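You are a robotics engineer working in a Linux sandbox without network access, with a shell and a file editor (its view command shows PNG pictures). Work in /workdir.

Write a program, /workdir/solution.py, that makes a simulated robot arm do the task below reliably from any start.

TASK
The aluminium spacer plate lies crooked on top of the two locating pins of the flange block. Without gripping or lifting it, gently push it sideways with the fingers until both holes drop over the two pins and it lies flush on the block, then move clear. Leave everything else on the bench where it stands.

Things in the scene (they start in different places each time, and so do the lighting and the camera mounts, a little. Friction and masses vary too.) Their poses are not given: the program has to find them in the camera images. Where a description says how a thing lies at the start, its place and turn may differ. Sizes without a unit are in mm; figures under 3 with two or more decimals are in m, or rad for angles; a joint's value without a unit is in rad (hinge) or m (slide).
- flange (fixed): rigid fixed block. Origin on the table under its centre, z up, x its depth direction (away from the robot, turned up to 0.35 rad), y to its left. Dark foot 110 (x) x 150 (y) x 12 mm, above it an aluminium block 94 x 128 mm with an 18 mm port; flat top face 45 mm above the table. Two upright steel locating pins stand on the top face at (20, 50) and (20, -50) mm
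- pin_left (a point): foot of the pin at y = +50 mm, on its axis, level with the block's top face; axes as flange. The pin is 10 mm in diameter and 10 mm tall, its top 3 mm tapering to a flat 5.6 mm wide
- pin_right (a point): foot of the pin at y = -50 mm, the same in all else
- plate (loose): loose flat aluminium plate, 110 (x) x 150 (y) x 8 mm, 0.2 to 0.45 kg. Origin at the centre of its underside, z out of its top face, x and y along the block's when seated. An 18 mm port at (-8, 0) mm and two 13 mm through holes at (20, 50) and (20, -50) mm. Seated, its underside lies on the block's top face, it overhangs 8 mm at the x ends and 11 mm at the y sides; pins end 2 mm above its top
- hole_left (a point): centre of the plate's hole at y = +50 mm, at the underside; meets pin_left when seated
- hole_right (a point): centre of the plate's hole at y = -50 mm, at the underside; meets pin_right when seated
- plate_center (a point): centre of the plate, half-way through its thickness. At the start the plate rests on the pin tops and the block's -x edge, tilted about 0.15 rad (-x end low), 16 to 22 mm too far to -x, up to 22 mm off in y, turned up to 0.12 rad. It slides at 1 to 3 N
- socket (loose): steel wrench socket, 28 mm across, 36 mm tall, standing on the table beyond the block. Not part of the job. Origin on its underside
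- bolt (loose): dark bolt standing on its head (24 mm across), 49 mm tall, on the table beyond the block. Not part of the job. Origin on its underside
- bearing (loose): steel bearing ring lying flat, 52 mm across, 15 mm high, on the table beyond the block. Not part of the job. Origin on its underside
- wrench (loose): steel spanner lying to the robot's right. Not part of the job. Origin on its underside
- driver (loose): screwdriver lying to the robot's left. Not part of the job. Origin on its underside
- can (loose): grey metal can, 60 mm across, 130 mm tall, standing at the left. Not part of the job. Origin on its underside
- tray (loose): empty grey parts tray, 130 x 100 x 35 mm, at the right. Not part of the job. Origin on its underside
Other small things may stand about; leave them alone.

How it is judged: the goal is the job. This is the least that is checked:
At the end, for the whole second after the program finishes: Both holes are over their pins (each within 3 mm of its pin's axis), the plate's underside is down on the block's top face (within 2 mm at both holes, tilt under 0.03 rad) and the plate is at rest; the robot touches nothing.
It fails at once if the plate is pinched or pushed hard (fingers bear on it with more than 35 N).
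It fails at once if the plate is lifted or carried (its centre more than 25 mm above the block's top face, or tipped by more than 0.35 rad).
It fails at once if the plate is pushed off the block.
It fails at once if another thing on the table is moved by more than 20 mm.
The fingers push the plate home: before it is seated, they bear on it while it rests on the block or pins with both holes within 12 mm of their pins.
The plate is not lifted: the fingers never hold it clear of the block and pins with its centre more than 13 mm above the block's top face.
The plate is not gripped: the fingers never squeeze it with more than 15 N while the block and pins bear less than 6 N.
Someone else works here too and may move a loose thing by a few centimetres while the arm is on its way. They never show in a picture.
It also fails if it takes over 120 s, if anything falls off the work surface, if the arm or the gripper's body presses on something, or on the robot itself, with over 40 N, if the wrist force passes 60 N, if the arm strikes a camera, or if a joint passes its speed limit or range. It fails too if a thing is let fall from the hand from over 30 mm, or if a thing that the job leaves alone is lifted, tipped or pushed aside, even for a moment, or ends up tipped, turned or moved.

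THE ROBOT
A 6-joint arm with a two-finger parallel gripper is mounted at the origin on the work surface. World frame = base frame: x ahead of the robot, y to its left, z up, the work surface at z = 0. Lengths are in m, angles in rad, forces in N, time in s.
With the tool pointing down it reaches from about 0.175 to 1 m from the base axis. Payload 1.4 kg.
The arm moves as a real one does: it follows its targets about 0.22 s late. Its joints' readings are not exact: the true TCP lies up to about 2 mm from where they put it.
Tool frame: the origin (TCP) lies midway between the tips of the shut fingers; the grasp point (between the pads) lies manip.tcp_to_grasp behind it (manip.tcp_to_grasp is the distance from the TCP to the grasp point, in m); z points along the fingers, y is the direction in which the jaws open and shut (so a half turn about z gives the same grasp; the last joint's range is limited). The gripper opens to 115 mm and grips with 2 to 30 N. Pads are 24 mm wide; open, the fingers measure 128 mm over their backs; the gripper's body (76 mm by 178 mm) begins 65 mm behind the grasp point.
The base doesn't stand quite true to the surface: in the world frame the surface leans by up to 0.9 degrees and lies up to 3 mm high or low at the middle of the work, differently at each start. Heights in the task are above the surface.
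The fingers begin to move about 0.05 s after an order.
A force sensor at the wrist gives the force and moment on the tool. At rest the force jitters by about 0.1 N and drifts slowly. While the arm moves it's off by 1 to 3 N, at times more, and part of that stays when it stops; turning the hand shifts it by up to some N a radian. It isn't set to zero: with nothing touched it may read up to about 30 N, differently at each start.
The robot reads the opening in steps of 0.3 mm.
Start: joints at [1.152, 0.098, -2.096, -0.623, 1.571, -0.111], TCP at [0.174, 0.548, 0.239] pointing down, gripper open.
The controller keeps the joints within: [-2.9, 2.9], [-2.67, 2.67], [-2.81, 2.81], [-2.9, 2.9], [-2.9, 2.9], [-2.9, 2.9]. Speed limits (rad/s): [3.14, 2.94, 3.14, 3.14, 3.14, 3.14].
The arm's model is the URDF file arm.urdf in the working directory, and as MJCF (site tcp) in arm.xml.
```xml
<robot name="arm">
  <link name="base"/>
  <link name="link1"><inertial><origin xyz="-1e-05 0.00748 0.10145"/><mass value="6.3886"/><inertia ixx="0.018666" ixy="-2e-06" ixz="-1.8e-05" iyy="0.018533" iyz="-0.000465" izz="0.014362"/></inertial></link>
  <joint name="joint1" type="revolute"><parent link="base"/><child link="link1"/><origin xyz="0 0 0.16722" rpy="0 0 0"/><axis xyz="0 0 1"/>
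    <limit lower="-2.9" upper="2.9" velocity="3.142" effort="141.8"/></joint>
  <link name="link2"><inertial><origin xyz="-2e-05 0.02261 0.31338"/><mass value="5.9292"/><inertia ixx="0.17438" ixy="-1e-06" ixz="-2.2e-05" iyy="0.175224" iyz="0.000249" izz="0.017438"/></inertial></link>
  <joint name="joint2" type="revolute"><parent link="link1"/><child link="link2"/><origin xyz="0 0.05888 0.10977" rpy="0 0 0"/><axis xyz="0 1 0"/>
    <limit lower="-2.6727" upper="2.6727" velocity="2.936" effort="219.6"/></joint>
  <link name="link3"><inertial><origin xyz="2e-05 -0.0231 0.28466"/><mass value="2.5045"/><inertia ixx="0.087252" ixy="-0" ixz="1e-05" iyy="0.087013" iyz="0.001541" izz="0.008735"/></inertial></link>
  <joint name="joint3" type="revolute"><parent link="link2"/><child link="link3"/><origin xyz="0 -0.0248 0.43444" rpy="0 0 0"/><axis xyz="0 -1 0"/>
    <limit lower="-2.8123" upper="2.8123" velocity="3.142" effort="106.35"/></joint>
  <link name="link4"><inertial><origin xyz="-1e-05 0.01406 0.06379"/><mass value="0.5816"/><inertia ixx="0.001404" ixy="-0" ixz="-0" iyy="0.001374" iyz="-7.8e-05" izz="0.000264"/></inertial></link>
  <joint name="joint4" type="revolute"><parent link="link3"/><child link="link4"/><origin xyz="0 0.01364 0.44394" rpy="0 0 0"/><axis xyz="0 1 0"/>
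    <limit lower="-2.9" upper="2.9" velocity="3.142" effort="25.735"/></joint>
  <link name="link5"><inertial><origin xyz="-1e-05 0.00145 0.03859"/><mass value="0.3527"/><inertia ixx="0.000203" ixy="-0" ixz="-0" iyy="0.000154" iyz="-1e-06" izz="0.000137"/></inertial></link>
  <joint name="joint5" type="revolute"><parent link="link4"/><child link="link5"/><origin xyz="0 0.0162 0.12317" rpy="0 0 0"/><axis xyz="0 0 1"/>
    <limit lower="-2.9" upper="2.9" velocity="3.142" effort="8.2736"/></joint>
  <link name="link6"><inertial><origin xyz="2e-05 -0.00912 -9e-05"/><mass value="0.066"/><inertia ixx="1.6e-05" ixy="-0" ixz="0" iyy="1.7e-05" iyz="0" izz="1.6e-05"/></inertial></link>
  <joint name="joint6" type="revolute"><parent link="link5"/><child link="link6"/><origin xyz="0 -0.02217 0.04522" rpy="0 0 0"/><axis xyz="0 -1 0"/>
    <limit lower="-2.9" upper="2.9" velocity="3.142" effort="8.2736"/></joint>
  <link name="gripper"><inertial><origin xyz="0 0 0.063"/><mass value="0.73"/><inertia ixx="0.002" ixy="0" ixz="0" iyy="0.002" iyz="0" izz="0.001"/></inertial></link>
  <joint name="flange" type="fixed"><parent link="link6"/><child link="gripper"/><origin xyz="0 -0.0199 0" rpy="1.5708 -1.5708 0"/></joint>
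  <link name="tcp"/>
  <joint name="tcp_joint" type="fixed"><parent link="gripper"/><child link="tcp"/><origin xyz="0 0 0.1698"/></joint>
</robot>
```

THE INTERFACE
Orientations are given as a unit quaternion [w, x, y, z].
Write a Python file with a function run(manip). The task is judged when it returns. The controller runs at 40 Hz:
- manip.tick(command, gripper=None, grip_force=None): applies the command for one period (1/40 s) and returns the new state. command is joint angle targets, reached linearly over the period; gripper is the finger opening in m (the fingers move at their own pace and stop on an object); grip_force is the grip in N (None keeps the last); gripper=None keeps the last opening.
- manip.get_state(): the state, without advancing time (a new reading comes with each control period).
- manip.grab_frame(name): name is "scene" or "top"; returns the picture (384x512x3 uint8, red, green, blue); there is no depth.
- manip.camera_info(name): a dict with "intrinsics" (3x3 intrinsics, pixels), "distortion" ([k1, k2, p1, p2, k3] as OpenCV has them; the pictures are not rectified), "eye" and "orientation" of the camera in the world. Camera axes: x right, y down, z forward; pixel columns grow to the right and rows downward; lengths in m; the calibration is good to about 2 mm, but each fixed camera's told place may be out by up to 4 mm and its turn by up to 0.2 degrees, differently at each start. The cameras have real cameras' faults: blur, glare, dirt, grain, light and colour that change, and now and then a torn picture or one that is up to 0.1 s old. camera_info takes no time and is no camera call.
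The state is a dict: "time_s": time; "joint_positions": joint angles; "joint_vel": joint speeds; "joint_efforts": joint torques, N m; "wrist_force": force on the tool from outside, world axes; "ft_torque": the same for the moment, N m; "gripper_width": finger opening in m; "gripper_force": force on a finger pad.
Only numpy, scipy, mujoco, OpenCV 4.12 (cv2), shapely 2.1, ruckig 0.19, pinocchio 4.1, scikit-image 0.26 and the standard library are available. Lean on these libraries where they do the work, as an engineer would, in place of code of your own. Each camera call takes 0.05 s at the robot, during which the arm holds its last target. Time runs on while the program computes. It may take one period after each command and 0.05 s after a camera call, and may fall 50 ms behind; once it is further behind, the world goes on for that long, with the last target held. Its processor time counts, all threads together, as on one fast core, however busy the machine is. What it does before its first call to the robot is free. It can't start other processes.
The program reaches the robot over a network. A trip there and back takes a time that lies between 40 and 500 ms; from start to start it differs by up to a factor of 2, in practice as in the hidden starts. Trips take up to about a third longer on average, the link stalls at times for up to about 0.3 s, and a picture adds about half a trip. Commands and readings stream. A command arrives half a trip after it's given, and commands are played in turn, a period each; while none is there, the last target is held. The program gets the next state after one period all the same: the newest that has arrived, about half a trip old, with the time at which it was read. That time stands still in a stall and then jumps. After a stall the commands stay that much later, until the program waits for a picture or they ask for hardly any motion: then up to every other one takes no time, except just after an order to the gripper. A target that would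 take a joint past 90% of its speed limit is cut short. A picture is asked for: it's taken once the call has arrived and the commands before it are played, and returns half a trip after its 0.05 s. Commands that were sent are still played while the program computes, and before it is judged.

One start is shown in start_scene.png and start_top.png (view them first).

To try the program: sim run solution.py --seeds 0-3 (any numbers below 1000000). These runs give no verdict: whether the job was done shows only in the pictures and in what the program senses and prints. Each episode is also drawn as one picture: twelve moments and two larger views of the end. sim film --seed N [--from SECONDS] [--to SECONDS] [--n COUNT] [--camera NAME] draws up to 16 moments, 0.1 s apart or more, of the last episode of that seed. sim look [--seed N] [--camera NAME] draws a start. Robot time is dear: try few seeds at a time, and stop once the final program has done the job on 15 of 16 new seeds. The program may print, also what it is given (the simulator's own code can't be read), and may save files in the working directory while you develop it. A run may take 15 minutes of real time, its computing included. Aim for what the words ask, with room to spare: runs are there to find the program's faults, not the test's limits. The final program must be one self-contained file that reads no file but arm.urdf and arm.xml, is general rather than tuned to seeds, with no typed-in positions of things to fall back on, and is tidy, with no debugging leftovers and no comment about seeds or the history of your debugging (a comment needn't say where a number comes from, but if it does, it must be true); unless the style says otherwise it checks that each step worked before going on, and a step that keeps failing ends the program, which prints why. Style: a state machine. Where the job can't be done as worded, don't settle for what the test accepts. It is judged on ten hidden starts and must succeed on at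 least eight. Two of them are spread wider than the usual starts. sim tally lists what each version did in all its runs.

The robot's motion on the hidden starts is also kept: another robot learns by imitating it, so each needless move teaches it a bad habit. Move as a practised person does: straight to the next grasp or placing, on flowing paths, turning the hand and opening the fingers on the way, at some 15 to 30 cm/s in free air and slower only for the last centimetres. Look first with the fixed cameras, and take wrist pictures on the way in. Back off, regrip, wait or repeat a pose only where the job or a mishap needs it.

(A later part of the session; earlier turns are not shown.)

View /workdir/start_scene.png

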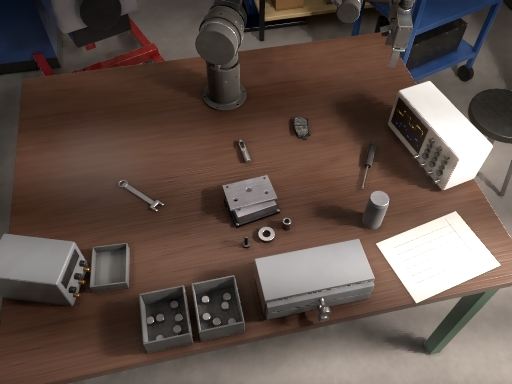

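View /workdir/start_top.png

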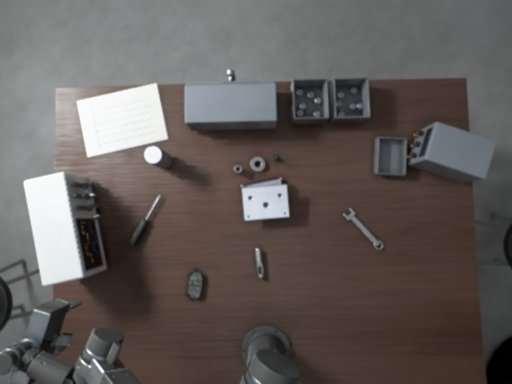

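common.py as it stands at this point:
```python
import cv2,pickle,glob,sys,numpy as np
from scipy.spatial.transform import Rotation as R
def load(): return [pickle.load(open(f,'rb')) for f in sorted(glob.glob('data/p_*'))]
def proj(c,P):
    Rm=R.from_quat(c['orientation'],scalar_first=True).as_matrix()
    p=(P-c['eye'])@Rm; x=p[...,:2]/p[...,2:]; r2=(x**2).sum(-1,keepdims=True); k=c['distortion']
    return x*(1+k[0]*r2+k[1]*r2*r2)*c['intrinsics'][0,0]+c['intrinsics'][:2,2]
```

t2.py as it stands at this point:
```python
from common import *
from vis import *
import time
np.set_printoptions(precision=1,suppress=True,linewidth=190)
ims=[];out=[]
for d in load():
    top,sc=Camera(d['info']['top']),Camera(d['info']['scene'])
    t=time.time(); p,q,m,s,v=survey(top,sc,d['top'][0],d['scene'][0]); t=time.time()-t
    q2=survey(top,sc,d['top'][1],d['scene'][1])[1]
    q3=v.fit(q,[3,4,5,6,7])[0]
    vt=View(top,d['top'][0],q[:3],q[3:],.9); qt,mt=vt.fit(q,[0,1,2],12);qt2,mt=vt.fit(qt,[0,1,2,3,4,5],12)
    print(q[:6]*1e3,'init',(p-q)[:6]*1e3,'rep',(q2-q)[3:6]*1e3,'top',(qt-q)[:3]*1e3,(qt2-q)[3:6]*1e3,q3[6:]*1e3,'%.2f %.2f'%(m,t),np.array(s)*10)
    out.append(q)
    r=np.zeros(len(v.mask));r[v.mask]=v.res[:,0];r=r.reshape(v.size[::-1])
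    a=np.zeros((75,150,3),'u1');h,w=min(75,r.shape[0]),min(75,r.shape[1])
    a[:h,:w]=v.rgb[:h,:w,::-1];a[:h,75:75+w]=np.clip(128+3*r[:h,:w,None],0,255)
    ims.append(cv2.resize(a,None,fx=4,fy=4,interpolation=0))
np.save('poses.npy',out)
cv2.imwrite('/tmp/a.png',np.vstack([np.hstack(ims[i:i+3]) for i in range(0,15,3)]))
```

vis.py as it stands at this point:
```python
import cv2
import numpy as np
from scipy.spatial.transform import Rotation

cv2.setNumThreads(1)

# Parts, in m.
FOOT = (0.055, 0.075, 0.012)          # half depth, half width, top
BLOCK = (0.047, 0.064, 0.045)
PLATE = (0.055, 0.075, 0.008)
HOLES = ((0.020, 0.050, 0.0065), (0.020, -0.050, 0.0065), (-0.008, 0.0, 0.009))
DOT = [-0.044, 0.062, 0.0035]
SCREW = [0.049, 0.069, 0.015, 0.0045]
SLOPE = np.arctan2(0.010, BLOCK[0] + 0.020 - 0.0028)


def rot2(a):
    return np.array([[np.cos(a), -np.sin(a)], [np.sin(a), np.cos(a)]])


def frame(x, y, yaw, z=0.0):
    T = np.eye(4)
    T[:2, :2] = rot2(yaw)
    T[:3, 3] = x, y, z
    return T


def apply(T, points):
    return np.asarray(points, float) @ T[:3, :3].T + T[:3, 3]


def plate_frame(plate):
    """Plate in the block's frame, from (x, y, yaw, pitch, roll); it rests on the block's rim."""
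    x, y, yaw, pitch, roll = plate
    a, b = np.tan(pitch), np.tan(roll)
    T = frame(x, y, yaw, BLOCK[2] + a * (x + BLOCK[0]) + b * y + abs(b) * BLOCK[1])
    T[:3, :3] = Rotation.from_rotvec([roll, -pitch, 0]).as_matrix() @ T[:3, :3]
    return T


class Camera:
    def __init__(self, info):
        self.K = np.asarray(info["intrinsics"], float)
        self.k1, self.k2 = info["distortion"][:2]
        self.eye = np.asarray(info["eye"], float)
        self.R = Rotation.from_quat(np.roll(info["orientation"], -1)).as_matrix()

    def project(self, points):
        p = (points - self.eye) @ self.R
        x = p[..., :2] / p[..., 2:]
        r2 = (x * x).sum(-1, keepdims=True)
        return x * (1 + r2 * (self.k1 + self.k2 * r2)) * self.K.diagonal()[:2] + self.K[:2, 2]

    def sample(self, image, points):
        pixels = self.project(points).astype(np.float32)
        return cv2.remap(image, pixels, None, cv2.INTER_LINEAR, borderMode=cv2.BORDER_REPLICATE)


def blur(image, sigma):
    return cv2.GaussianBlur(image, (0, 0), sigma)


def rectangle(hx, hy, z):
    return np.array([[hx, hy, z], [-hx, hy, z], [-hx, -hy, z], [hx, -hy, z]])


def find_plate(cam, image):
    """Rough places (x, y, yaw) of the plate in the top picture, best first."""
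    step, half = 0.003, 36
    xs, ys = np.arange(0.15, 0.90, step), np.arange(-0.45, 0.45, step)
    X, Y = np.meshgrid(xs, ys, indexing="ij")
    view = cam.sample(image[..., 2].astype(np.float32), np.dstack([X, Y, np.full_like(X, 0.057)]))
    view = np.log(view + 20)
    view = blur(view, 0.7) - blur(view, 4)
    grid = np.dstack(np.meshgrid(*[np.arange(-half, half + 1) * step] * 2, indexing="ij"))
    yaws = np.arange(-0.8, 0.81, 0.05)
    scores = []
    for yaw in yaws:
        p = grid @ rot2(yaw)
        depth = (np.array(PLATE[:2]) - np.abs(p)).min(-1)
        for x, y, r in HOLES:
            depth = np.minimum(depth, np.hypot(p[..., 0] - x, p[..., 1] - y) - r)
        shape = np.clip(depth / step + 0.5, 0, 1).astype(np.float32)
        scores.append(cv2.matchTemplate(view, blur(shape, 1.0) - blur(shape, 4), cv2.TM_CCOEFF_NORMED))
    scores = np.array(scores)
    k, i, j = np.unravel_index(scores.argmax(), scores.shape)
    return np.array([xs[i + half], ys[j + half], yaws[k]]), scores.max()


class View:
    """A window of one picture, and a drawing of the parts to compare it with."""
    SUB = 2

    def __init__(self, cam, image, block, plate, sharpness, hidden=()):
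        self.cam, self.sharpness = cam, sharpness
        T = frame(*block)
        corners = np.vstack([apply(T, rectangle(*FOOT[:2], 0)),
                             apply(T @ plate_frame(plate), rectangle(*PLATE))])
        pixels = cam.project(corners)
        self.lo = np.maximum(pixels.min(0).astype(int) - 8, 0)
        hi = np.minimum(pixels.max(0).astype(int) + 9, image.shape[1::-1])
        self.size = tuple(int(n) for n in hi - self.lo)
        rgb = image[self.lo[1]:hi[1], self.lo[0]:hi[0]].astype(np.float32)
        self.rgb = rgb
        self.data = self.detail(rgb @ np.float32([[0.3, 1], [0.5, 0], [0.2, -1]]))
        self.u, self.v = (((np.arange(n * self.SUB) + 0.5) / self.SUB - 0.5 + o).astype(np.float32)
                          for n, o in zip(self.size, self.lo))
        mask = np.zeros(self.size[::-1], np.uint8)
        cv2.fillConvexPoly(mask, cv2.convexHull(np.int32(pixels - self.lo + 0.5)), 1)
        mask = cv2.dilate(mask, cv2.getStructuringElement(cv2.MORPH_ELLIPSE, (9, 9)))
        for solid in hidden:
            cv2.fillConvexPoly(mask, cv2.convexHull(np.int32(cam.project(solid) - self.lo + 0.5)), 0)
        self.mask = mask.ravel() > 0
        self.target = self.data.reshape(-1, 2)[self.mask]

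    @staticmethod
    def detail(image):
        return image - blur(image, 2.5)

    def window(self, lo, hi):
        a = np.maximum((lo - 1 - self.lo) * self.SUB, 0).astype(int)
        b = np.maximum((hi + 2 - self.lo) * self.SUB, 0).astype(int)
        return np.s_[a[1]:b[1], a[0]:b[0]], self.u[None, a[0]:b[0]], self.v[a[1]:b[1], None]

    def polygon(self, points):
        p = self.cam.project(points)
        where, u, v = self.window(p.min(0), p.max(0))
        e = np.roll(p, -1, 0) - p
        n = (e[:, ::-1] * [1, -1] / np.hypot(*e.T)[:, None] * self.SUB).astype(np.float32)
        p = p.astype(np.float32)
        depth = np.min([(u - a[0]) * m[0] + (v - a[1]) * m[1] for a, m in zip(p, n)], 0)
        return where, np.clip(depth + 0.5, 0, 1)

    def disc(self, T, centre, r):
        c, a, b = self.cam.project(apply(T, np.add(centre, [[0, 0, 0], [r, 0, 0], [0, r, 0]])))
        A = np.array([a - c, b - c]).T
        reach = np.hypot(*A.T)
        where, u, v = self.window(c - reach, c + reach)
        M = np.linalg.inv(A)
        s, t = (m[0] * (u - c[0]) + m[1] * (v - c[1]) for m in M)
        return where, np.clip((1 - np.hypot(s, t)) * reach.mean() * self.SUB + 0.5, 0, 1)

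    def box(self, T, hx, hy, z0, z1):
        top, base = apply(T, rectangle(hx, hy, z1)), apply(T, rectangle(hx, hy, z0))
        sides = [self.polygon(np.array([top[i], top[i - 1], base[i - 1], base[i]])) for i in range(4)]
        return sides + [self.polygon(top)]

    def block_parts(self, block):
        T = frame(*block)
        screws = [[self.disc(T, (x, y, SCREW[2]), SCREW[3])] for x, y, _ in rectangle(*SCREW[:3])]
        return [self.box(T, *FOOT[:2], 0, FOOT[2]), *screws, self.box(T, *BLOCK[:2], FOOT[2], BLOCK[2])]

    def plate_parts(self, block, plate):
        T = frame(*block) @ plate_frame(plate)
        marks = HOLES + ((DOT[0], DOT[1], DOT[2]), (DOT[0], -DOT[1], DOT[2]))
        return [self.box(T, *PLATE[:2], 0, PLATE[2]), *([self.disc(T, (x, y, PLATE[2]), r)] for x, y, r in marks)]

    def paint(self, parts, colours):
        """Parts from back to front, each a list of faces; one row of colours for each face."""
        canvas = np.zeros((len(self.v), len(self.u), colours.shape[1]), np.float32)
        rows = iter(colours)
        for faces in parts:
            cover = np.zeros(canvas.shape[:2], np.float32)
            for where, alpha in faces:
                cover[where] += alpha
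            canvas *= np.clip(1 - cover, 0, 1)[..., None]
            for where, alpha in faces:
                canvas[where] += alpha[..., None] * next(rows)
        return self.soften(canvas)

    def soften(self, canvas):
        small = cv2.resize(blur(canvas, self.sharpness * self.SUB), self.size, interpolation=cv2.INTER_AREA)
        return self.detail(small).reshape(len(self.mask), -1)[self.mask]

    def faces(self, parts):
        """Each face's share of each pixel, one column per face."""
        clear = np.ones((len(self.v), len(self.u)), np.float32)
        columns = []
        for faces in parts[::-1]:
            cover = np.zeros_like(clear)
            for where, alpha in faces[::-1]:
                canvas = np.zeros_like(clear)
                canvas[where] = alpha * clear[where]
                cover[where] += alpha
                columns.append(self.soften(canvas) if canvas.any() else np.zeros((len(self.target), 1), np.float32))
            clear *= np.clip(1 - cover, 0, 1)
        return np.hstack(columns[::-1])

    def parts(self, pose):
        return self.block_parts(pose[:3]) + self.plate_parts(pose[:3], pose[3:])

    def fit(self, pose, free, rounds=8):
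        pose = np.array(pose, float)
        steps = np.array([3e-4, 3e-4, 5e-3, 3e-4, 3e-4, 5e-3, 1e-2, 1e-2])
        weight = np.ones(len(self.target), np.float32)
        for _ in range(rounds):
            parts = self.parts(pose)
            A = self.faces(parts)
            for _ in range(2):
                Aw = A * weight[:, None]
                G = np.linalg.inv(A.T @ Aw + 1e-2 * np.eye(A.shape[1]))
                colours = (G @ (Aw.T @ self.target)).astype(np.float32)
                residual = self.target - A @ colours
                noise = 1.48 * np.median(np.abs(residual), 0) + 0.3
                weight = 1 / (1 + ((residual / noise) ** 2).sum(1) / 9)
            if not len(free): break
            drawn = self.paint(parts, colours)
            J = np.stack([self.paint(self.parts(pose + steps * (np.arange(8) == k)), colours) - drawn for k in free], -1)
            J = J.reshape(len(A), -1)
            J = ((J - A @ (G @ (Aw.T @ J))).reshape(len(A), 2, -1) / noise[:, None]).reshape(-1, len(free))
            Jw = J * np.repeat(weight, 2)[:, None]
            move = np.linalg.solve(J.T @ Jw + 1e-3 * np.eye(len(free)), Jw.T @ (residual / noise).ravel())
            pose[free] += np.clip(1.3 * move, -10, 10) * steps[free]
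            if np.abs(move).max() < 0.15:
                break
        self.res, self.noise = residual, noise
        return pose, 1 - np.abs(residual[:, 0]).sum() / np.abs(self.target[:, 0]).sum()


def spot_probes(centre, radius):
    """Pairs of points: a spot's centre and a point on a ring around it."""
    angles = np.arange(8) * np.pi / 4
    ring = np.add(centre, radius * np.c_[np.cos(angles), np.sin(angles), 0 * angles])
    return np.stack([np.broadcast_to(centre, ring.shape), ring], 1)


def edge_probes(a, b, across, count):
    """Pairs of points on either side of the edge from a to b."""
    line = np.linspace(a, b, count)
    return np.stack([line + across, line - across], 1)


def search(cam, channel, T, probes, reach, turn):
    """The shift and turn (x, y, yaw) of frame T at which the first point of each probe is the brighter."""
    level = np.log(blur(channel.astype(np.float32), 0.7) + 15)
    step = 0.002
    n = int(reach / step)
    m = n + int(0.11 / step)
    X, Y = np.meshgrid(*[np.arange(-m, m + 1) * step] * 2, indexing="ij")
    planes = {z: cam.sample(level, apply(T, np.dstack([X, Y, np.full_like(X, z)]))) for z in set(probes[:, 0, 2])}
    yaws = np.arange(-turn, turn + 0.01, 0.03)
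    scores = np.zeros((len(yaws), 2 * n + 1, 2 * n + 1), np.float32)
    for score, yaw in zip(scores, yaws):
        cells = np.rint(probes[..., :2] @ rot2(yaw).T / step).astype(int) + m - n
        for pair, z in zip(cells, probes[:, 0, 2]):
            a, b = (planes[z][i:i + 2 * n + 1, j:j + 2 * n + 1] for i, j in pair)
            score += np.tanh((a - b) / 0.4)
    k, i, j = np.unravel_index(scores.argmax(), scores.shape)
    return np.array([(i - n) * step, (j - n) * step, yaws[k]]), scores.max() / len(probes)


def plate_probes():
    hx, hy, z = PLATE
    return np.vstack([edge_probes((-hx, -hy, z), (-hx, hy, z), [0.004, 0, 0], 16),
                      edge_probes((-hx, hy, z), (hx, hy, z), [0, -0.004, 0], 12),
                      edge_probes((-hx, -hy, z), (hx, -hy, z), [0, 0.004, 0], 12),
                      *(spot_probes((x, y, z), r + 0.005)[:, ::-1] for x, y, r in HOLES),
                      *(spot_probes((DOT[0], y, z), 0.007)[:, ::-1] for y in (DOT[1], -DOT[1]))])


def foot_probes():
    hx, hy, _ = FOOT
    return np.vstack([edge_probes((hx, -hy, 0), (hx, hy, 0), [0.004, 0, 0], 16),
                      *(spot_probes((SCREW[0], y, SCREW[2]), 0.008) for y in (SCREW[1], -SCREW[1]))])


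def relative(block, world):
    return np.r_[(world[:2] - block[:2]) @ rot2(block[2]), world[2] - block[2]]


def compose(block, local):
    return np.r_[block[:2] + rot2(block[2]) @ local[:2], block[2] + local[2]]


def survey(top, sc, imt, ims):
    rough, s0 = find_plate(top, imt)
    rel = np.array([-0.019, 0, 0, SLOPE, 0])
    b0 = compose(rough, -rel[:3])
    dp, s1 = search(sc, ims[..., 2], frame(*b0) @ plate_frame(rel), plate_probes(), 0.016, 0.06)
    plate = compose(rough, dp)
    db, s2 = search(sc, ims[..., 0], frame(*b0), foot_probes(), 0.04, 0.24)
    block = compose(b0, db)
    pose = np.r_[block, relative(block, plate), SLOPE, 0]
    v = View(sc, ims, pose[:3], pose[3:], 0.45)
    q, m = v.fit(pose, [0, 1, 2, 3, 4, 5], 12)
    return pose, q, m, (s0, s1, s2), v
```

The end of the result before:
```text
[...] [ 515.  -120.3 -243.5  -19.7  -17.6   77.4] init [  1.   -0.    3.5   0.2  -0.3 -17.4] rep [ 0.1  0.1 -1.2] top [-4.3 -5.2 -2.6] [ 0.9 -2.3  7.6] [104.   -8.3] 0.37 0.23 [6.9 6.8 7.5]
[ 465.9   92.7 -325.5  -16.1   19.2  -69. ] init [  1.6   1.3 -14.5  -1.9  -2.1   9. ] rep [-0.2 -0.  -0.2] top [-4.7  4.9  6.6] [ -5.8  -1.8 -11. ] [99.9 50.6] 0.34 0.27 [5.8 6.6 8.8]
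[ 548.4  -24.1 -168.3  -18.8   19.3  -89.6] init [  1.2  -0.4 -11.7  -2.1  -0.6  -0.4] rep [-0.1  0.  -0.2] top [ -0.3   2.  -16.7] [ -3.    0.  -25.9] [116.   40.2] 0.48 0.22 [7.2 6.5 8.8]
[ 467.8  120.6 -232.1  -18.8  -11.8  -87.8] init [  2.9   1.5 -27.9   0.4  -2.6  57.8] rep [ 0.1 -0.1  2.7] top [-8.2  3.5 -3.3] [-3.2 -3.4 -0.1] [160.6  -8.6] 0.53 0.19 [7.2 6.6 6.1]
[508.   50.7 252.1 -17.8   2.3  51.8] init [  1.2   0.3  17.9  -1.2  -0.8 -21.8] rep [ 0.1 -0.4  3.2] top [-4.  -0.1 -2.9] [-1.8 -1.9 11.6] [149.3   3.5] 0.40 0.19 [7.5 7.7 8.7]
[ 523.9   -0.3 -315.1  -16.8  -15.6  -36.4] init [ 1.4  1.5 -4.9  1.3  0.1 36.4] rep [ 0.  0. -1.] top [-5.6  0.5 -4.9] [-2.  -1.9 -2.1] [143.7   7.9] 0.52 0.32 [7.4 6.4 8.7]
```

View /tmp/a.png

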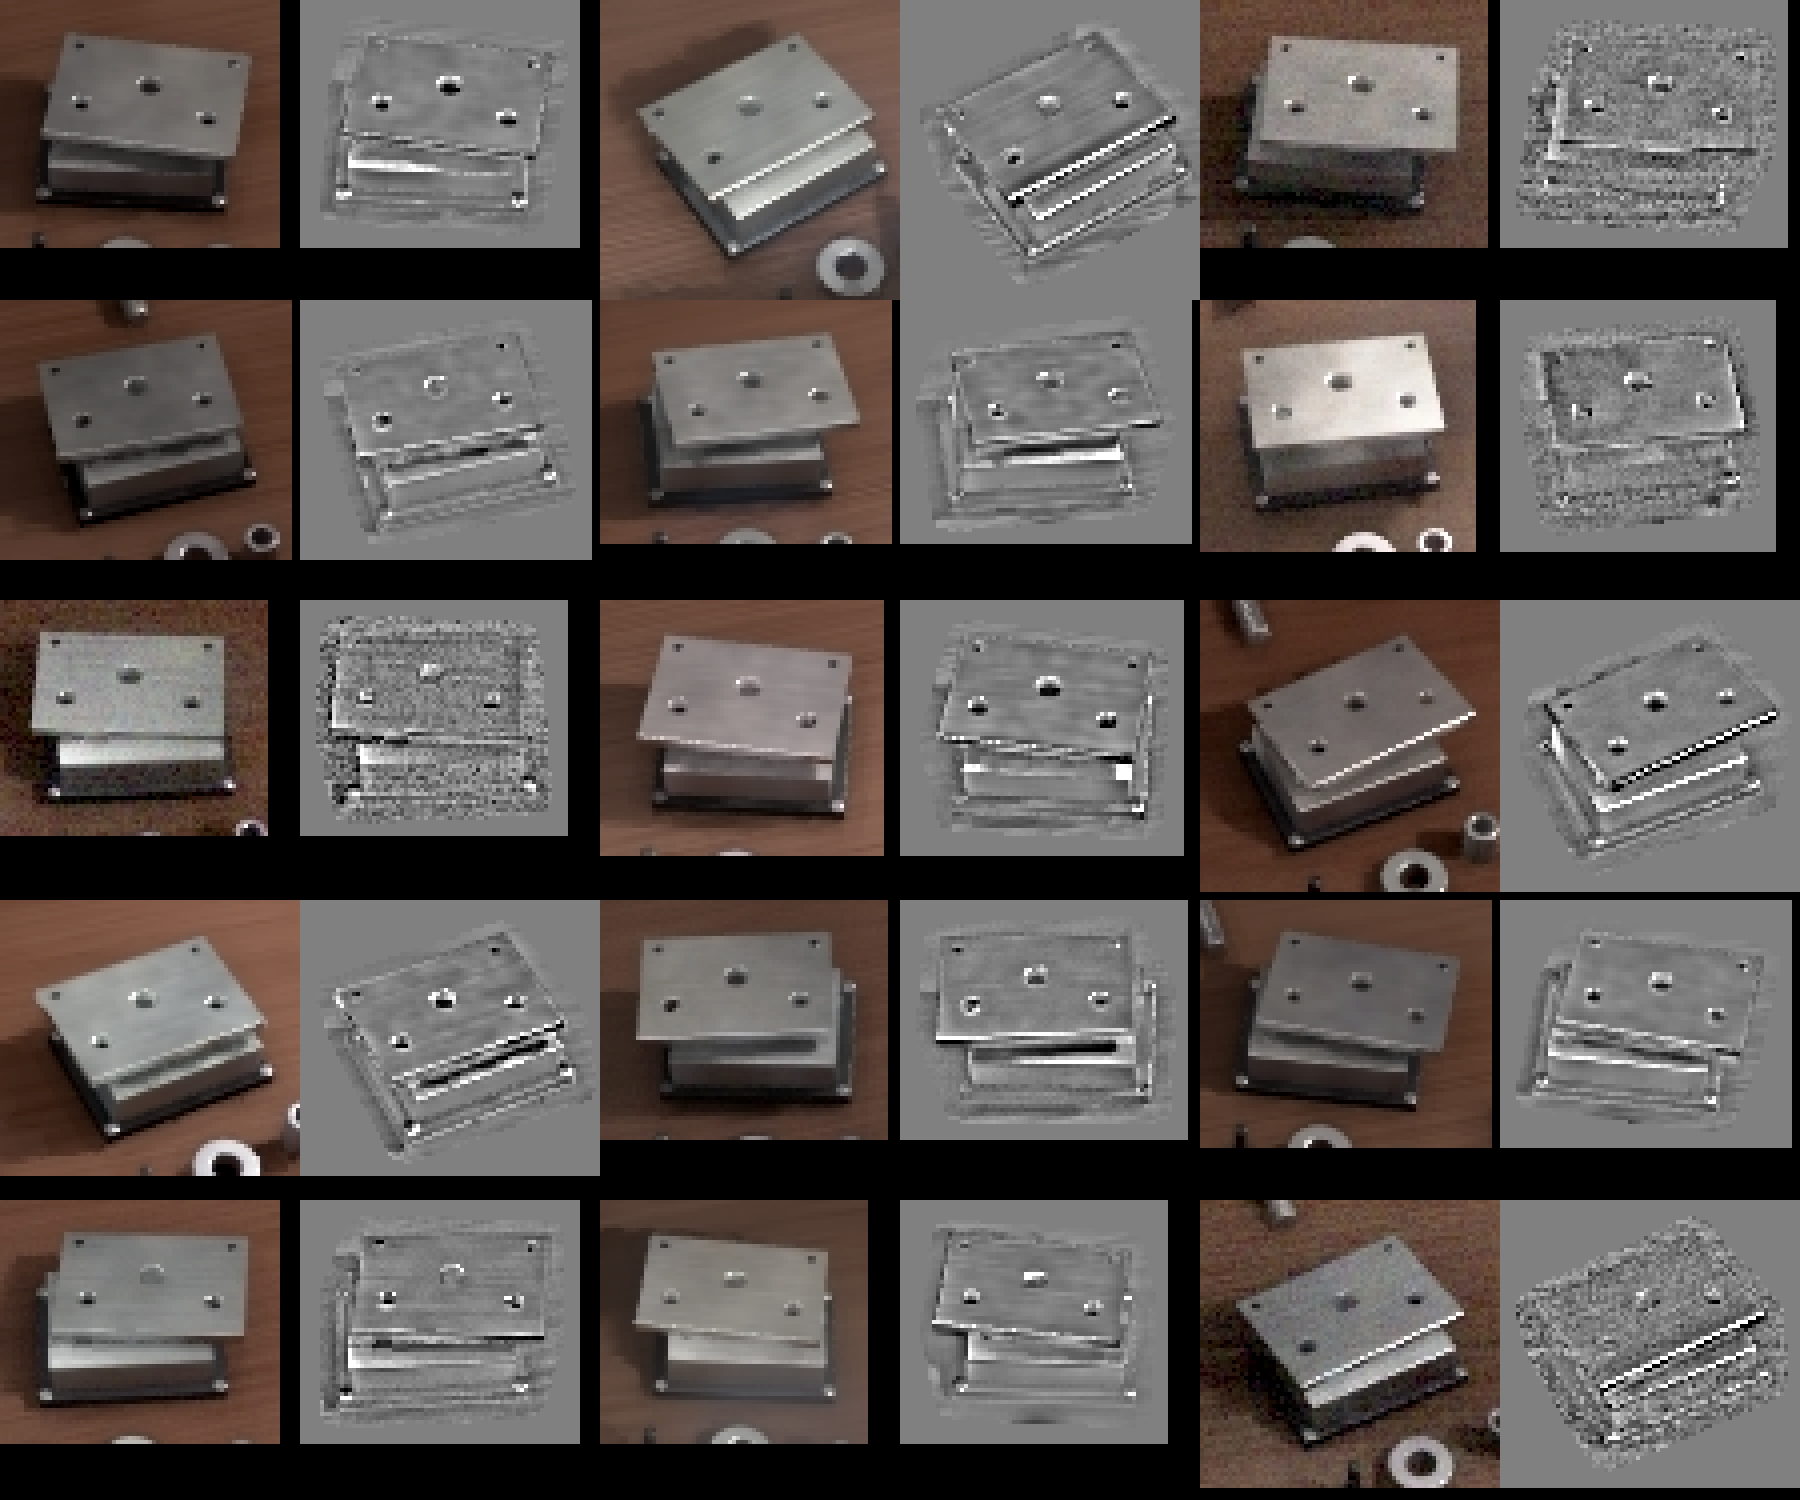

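```bash
cd /workdir; python - <<'E'
s=open('vis.py').read()
s=s.replace('''        return [self.box(T, *FOOT[:2], 0, FOOT[2]), *screws, self.box(T, *BLOCK[:2], FOOT[2], BLOCK[2])]
''','''        return [self.box(T, *FOOT[:2], 0, FOOT[2]), self.glint(T, *FOOT), *screws,
                self.box(T, *BLOCK[:2], FOOT[2], BLOCK[2]), self.glint(T, *BLOCK)]

    def glint(self, T, hx, hy, z):
        """The chamfer of a box's far edge, which often catches the light."""
        strip = rectangle(P['gw'], hy, z - P['gz']) + [hx - P['gx'], 0, 0]
        return [self.polygon(apply(T, strip))]
''')
a=s.index('        marks = HOLES'); b=s.index('    def paint')
s=s[:a]+'''        z = PLATE[2]
        parts = [self.box(T, *PLATE[:2], 0, z), self.glint(T, *PLATE)]
        parts += [[self.disc(T, (DOT[0], y, z), DOT[2])] for y in (DOT[1], -DOT[1])]
        for x, y, r in HOLES:
            parts += [[self.disc(T, (x - P['hx'], y, z), r + P['hr'])], [self.disc(T, (x + P['ix'], y, z), r - P['ir'])]]
        return parts

'''+s[b:]
s=s.replace("SLOPE =","P=dict(gw=.001,gz=.0005,gx=.0005,hx=0.,hr=.001,ix=.002,ir=.002,sh=.00045)\nSLOPE =",1)
s=s.replace("pose[3:], 0.45)","pose[3:], P['sh']*1000)")
open('vis.py','w').write(s)
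E
cat > t3.py <<'E'
from common import *
import vis
from vis import *
from multiprocessing import Pool
np.set_printoptions(precision=1,suppress=True,linewidth=190)
D=load();Q=np.load('poses.npy')
def one(a):
    i,q,p,dot,scr,n=a
    P.update(p);DOT[:]=dot;SCREW[:]=scr
    v=View(Camera(D[i]['info']['scene']),np.mean(D[i]['scene'],0),Q[i][:3],Q[i][3:],P['sh']*1000)
    if n: q,_=v.fit(q,[0,1,2,3,4,5],n)
    return q,v.fit(q,[])[1]
with Pool(4) as pool:
    cur=list(Q)
    def ev(n=0):
        r=pool.map(one,[(i,cur[i],dict(P),list(DOT),list(SCREW),n) for i in range(16)])
        return [a for a,_ in r],np.mean([b for _,b in r])
    for step in [6e-4,6e-4,4e-4,4e-4,2e-4,2e-4]:
        cur,best=ev(5)
        for c,k in [(P,k) for k in P]+[(DOT,k) for k in range(3)]+[(SCREW,k) for k in range(4)]:
            st=step/(5 if k=='sh' else 1)
            for sg in(1,-1):
                c[k]+=sg*st; m=ev()[1] if not(k in('gw','sh') and c[k]<1e-4*(4 if k=='gw' else 1)) else 0
                if m>best: best=m;break
                c[k]-=sg*st
        print(best,{k:round(v*1e3,2) for k,v in P.items()},np.array(DOT)*1e3,np.array(SCREW)*1e3,flush=True)
E
OPENBLAS_NUM_THREADS=1 python t3.py
```

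```text
0.5346975 {'gw': 1.0, 'gz': -0.1, 'gx': 0.5, 'hx': 0.6, 'hr': 0.4, 'ix': 2.6, 'ir': 1.4, 'sh': 0.33} [-43.4  62.    2.9] [49.6 69.  14.4  5.1]
0.5473912 {'gw': 1.0, 'gz': -0.1, 'gx': 0.5, 'hx': 1.2, 'hr': 1.0, 'ix': 2.6, 'ir': 1.4, 'sh': 0.33} [-42.8  62.    2.9] [50.2 69.  13.8  5.1]
0.5527121 {'gw': 1.0, 'gz': -0.1, 'gx': 0.5, 'hx': 1.6, 'hr': 0.6, 'ix': 2.6, 'ir': 1.0, 'sh': 0.33} [-42.8  62.    2.9] [50.6 69.  13.4  5.1]
0.5558698 {'gw': 1.0, 'gz': -0.1, 'gx': 0.5, 'hx': 2.0, 'hr': 0.6, 'ix': 2.2, 'ir': 1.0, 'sh': 0.33} [-42.8  62.    2.9] [50.6 69.  13.   5.1]
0.5568639 {'gw': 1.0, 'gz': -0.1, 'gx': 0.5, 'hx': 2.2, 'hr': 0.4, 'ix': 2.0, 'ir': 0.8, 'sh': 0.29} [-42.8  62.    3.1] [50.4 69.  12.8  5.1]
0.5569432 {'gw': 1.0, 'gz': -0.1, 'gx': 0.5, 'hx': 2.2, 'hr': 0.4, 'ix': 2.0, 'ir': 0.6, 'sh': 0.29} [-42.8  62.    3.1] [50.4 69.  13.   5.1]
```

```bash
cd /workdir; sed -i 's/^SCREW = .*/SCREW = [0.050, 0.069, 0.013, 0.005]/; s/^DOT = .*/DOT = [-0.043, 0.062, 0.003]/; s/^P=dict.*/P=dict(gw=.001,gz=0,gx=.0005,hx=0.002,hr=.0005,ix=.002,ir=.001,sh=.00035)/' vis.py; OPENBLAS_NUM_THREADS=1 python t2.py
```

View /tmp/a.png

```text
[ 570.6   47.2 -279.8  -17.3    9.9 -101.9] init [ 0.8  1.  -0.2 -0.8 -1.6 11.9] rep [0.  0.  0.3] top [ 4.2 -3.5 -3.2] [  0.    4.8 -43.3] [155.7  26.6] 0.53 0.35 [7.4 7.2 8.9]
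[579.2  91.6 314.2 -22.8  -3.6 -14.5] init [ -0.2  -0.4  15.8   1.6  -1.8 -45.5] rep [ 0.  -0.1 -1.7] top [-7.2  5.3 -1.3] [-0.1  1.5 -7.5] [143.   11.6] 0.58 0.33 [5.9 6.5 6.4]
[ 561.7   45.1 -331.3  -18.1   19.    53.8] init [  0.2   0.8  21.3  -0.   -0.1 -23.8] rep [ 0.5 -0.5  5.7] top [14.2 -1.1 -9. ] [-2.7 -1.3 31.3] [146.5  14. ] 0.45 0.21 [6.3 7.4 7.7]
[489.4  -1.7  60.4 -18.3  -3.5 -76.3] init [  1.    2.4   9.6   0.5  -2.4 -13.7] rep [ 0.  -0.  -1.1] top [-4.5 -0.  -7.9] [-3.8 -0.4 -3.6] [177.5   1.6] 0.49 0.42 [7.6 7.4 8.9]
[ 448.   170.4 -178.8  -19.    16.2   75.1] init [  0.5   0.2 -11.2   0.6  -1.8 -15.1] rep [-0.   0.   0.4] top [ 3.7 -4.  -8.2] [ 0.1  1.2 -5.7] [159.1  16.6] 0.50 0.20 [6.7 6.5 7.7]
[513.9  60.2 -77.6 -15.3   6.2 -46.8] init [  0.7   0.1   7.6   0.4  -1.7 -13.2] rep [-0.  -0.2  2.3] top [-2.8 -0.5  1.5] [ -0.9  -0.5 -10.3] [155.2   5.4] 0.61 0.15 [7.9 7.6 8.3]
[ 520.8   22.1 -142.8  -20.1   -5.5 -103.1] init [  1.4   0.9 -17.2   0.4  -0.8  43.1] rep [-0.2 -0.2 -2.3] top [ -1.3   2.9 -18.3] [-1.7 -3.6 -1.7] [153.7  31.3] 0.55 0.26 [7.2 8.1 9.2]
[ 579.8  -28.9 -292.1  -17.9   -5.8  -79.8] init [  1.1   0.4  12.1   0.1  -0.1 -10.2] rep [0.1 0.  0.2] top [ 3.9 -2.  -3. ] [-0.4 -1.1 -7.5] [146.9 -10.1] 0.51 0.23 [8.2 7.  7.9]
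[500.4  68.3 193.  -16.7  18.3  96.3] init [  0.2  -0.5  17.   -0.    0.3 -36.3] rep [-0.   0.   1.2] top [ 4.2 -1.9 -7.3] [-1.9  0.3  7.7] [138.   -4.7] 0.54 0.27 [6.3 7.3 8.7]
[549.9 157.2 198.6 -14.9  -5.7 -27.7] init [ 1.9  2.5 11.4 -0.6 -1.4 -2.3] rep [-0.  -0.   0.5] top [-7.9  2.8  1. ] [ -5.3   2.5 -14.5] [156.7   3.2] 0.60 0.29 [7.4 7.3 9.1]
[ 512.7 -120.3 -245.7  -17.6  -17.    79.1] init [  1.3   0.3   5.7   0.1  -0.6 -19.1] rep [-0.   0.2 -0.7] top [-4.2 -5.2 -4.4] [-1.5 -3.2  8. ] [152.5   9.4] 0.49 0.39 [6.9 6.9 7.4]
[ 464.9   93.3 -330.1  -19.5   18.9  -84.6] init [ 0.7  1.5 -9.9  1.5 -1.8 24.6] rep [0. 0. 0.] top [-2.6  3.9  5.9] [-1.  -1.  -3.9] [164.3   2. ] 0.51 0.29 [5.8 6.5 8.9]
[ 547.3  -24.  -166.2  -19.2   19.5 -104.8] init [  0.3  -0.   16.2  -1.1  -0.3 -15.2] rep [-0.  -0.   1.5] top [  0.5   1.6 -10.4] [ -2.2   0.1 -11.4] [159.1  40. ] 0.53 0.34 [7.2 6.4 8.9]
[ 466.3  121.2 -234.5  -17.1  -12.   -82.7] init [ 1.9 -0.3  4.5  0.5 -0.1 22.7] rep [ 0.1 -0.   0.2] top [-9.1  3.1 -8.4] [-4.8 -2.9 -5.6] [180.3  -8.8] 0.60 0.22 [7.2 6.5 6.2]
[506.4  50.8 248.7 -17.4   1.6  53.4] init [  0.2   1.5  -8.7   0.4  -2.6 -23.4] rep [ 0.  -0.4  2.8] top [-3.4  0.3  0.8] [-5.2  3.4 -2.8] [155.3  -3.8] 0.52 0.22 [7.5 7.6 8.7]
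[ 522.8   -0.  -313.5  -16.7  -15.5  -38.2] init [ 2.5  1.2 -6.5  1.2 -0.  38.2] rep [ 0.   0.  -0.9] top [-5.   0.3 -4.6] [-2.3 -2.   0.9] [166.4   8.7] 0.60 0.38 [7.4 6.4 8.7]
```

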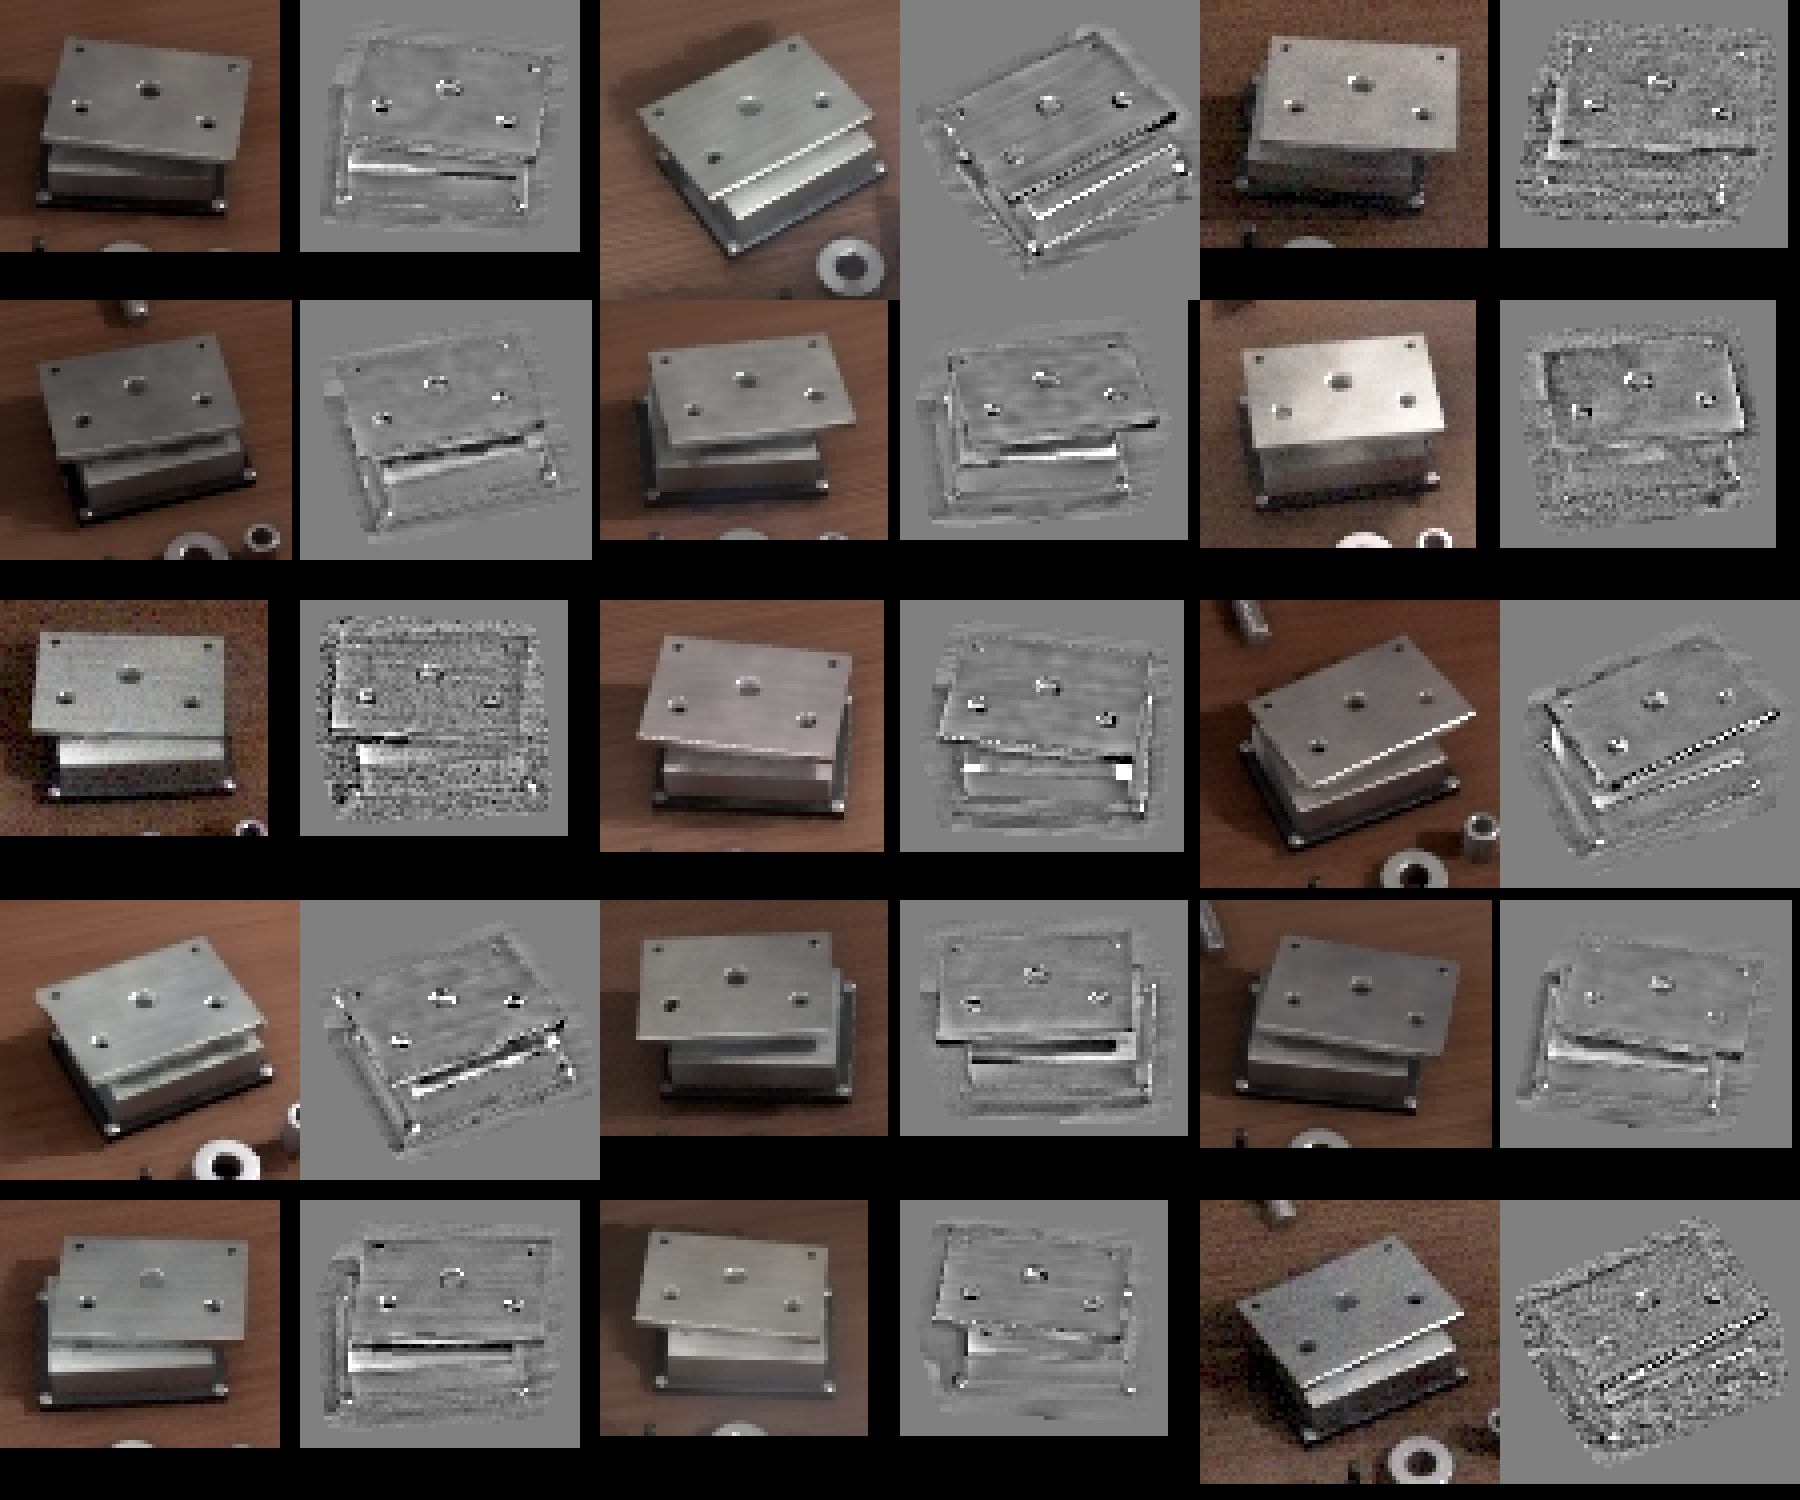

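```bash
cd /workdir; python - <<'E'
s=open('vis.py').read()
s=s.replace("return image - blur(image, 2.5)","return blur(image, O['soft']) - blur(image, O['hp'])")
s=s.replace(".sum(1) / 9)",".sum(1) / O['c'])")
s=s.replace("SLOPE =","O=dict(soft=.1,hp=2.5,c=9)\nSLOPE =",1)
open('vis.py','w').write(s)
E
cat > t4.py <<'E'
from common import *
from vis import *
from multiprocessing import Pool
np.set_printoptions(precision=1,suppress=True,linewidth=190)
D=load();Q=np.load('poses.npy')
def one(a):
    i,o=a;O.update(o);rng=np.random.default_rng(i)
    v=View(Camera(D[i]['info']['scene']),D[i]['scene'][0],Q[i][:3],Q[i][3:],.35)
    e=np.array([2,1.5,15,2,1.5,20,0,0])*1e-3*rng.choice([-1,1],8); e[3:6]-=0
    q=v.fit(Q[i]+e,[0,1,2,3,4,5],12)[0];q2=v.fit(Q[i]-e,[0,1,2,3,4,5],12)[0]
    return np.r_[q[3:6],(q-q2)[3:6],v.fit(q,[3,4,5,6,7],10)[0][6:]]*1e3
with Pool(4) as pool:
  for soft in(.1,.6,.9):
    for hp in(1.8,2.5,4):
      for c in(4,9,25):
        r=np.array(pool.map(one,[(i,dict(soft=soft,hp=hp,c=c)) for i in range(16)]))
        print(soft,hp,c,'x',r[:,0].min().round(1),r[:,0].mean().round(1),r[:,0].max().round(1),'rep',np.abs(r[:,3:6]).max(0),'tilt',r[:,6:].mean(0),r[:,6:].std(0),r[:8,1])
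E
OPENBLAS_NUM_THREADS=1 python t4.py
```

```text
0.1 1.8 4 x -19.9 -17.6 -14.9 rep [3.7 2.4 4.1] tilt [154.2   7. ] [14.7 10.8] [ 9.7 -3.7 18.7 -3.7 16.1  6.2 -5.3 -5.7]
0.1 1.8 9 x -19.9 -17.7 -14.9 rep [3.6 2.2 7.5] tilt [154.4   7. ] [15.  12.2] [ 9.9 -3.6 18.8 -3.6 16.2  6.1 -5.4 -5.7]
0.1 1.8 25 x -20.0 -17.7 -15.0 rep [3.7 2.  9.3] tilt [152.7   4.6] [20.6 10.9] [ 9.9 -3.6 18.8 -3.5 16.1  6.1 -5.4 -5.7]
0.1 2.5 4 x -20.0 -17.6 -14.8 rep [3.6 2.2 5.5] tilt [155.2   9.9] [11.7 15.1] [ 9.4 -3.7 18.9 -3.6 16.1  6.3 -5.4 -5.9]
0.1 2.5 9 x -20.0 -17.7 -14.9 rep [3.5 1.8 7.3] tilt [154.1   8.8] [14.6 14. ] [ 9.9 -3.6 19.  -3.5 16.1  6.2 -5.4 -5.8]
0.1 2.5 25 x -20.0 -17.7 -14.9 rep [ 3.6  1.1 24.7] tilt [153.3   8.5] [17.9 13.3] [ 9.8 -3.6 19.  -3.4 16.1  6.1 -5.5 -5.8]
0.1 4 4 x -20.0 -17.7 -14.9 rep [3.5 1.4 7.4] tilt [155.    9.7] [11.9 13.3] [ 9.4 -3.8 19.2 -3.3 16.2  6.3 -5.5 -6. ]
0.1 4 9 x -20.0 -17.8 -14.9 rep [3.5 1.4 6.8] tilt [155.2   9.7] [12.2 13.9] [ 9.9 -3.7 19.3 -3.3 16.2  6.3 -5.5 -5.9]
0.1 4 25 x -20.0 -17.8 -14.9 rep [3.7 1.3 9.4] tilt [154.1  10.4] [15.2 15.6] [ 9.9 -3.6 19.4 -3.3 16.2  6.2 -5.5 -5.8]
0.6 1.8 4 x -20.1 -17.6 -14.7 rep [ 3.6  1.6 13.4] tilt [154.7   7.8] [11.7 11.3] [ 9.5 -3.4 19.  -3.5 16.   6.2 -5.4 -6.4]
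0.6 1.8 9 x -20.1 -17.6 -14.6 rep [3.7 1.4 6.7] tilt [155.3   8.1] [11.7 13.6] [ 9.5 -3.4 19.  -3.5 15.9  6.1 -5.4 -6. ]
0.6 1.8 25 x -20.1 -17.7 -14.6 rep [3.7 1.2 5.6] tilt [155.3   6.5] [12.7 13. ] [ 9.5 -3.4 19.1 -3.5 15.8  6.  -5.4 -6.2]
0.6 2.5 4 x -20.1 -17.6 -14.7 rep [3.  1.8 8. ] tilt [153.6  10.7] [10.9 11.5] [ 9.4 -3.4 19.5 -3.3 16.   6.3 -5.4 -6.6]
0.6 2.5 9 x -20.1 -17.6 -14.6 rep [0.7 1.6 5.2] tilt [153.9  10.6] [10.9 14.2] [ 9.5 -3.4 19.4 -3.3 16.   6.2 -5.4 -6.5]
0.6 2.5 25 x -20.1 -17.6 -14.6 rep [0.6 1.5 4.8] tilt [152.2  11.6] [13.6 17. ] [ 9.6 -3.4 19.4 -3.3 16.   6.2 -5.4 -6.3]
0.6 4 4 x -20.2 -17.8 -14.8 rep [4.5 1.8 5.4] tilt [153.   10.4] [10.5 13.8] [ 9.5 -3.3 20.  -3.  16.2  6.3 -5.5 -6.4]
0.6 4 9 x -20.2 -17.8 -14.7 rep [4.4 1.7 4.1] tilt [150.2   9.5] [15.8 16.7] [ 9.7 -3.3 20.  -2.9 16.2  6.3 -5.5 -6.1]
0.6 4 25 x -20.1 -17.8 -14.7 rep [0.3 1.5 4.1] tilt [149.3  11.6] [18.1 19.1] [ 9.8 -3.4 20.  -3.  16.2  6.3 -5.4 -5.9]
0.9 1.8 4 x -20.2 -17.5 -14.4 rep [4.3 1.6 4.2] tilt [149.2   7.8] [12.8 13.7] [ 9.5 -3.3 19.5 -3.3 16.   6.2 -5.4 -6.9]
0.9 1.8 9 x -20.3 -17.4 -14.2 rep [0.5 1.7 4.6] tilt [147.4   8.3] [18.8 15.4] [ 9.5 -3.3 19.4 -3.3 15.9  6.1 -5.4 -6.7]
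0.9 1.8 25 x -20.7 -17.4 -14.1 rep [0.3 0.9 1.8] tilt [146.6  11.8] [20.  20.6] [ 9.5 -3.2 19.5 -3.4 15.8  6.  -5.4 -6.5]
0.9 2.5 4 x -20.3 -17.6 -14.5 rep [5.3 1.7 4.4] tilt [146.7   9.7] [17. 15.] [ 9.6 -3.2 20.1 -3.  16.1  6.3 -5.5 -6.9]
0.9 2.5 9 x -20.3 -17.5 -14.5 rep [5.2 1.6 5.4] tilt [146.3   9.7] [19.2 16.7] [ 9.7 -3.2 20.  -3.  16.1  6.2 -5.4 -6.7]
0.9 2.5 25 x -20.3 -17.4 -14.4 rep [0.3 1.5 5.6] tilt [145.1  11.7] [21.5 19. ] [ 9.8 -3.3 20.  -3.1 16.   6.2 -5.4 -6.3]
0.9 4 4 x -20.5 -18.0 -14.9 rep [6.2 1.4 5.6] tilt [148.7   8.1] [15.1 16.7] [ 9.7 -3.2 20.5 -2.6 16.3  6.3 -5.4 -6.3]
0.9 4 9 x -20.4 -17.9 -14.9 rep [6.1 1.1 5.3] tilt [148.6   8.8] [16.9 17.6] [ 9.8 -3.3 20.5 -2.7 17.   6.4 -5.6 -6. ]
0.9 4 25 x -20.3 -17.9 -14.8 rep [5.9 1.3 9.9] tilt [149.   10.1] [17.7 18.6] [ 9.9 -3.4 20.5 -2.7 17.1  6.4 -5.8 -5.7]
```

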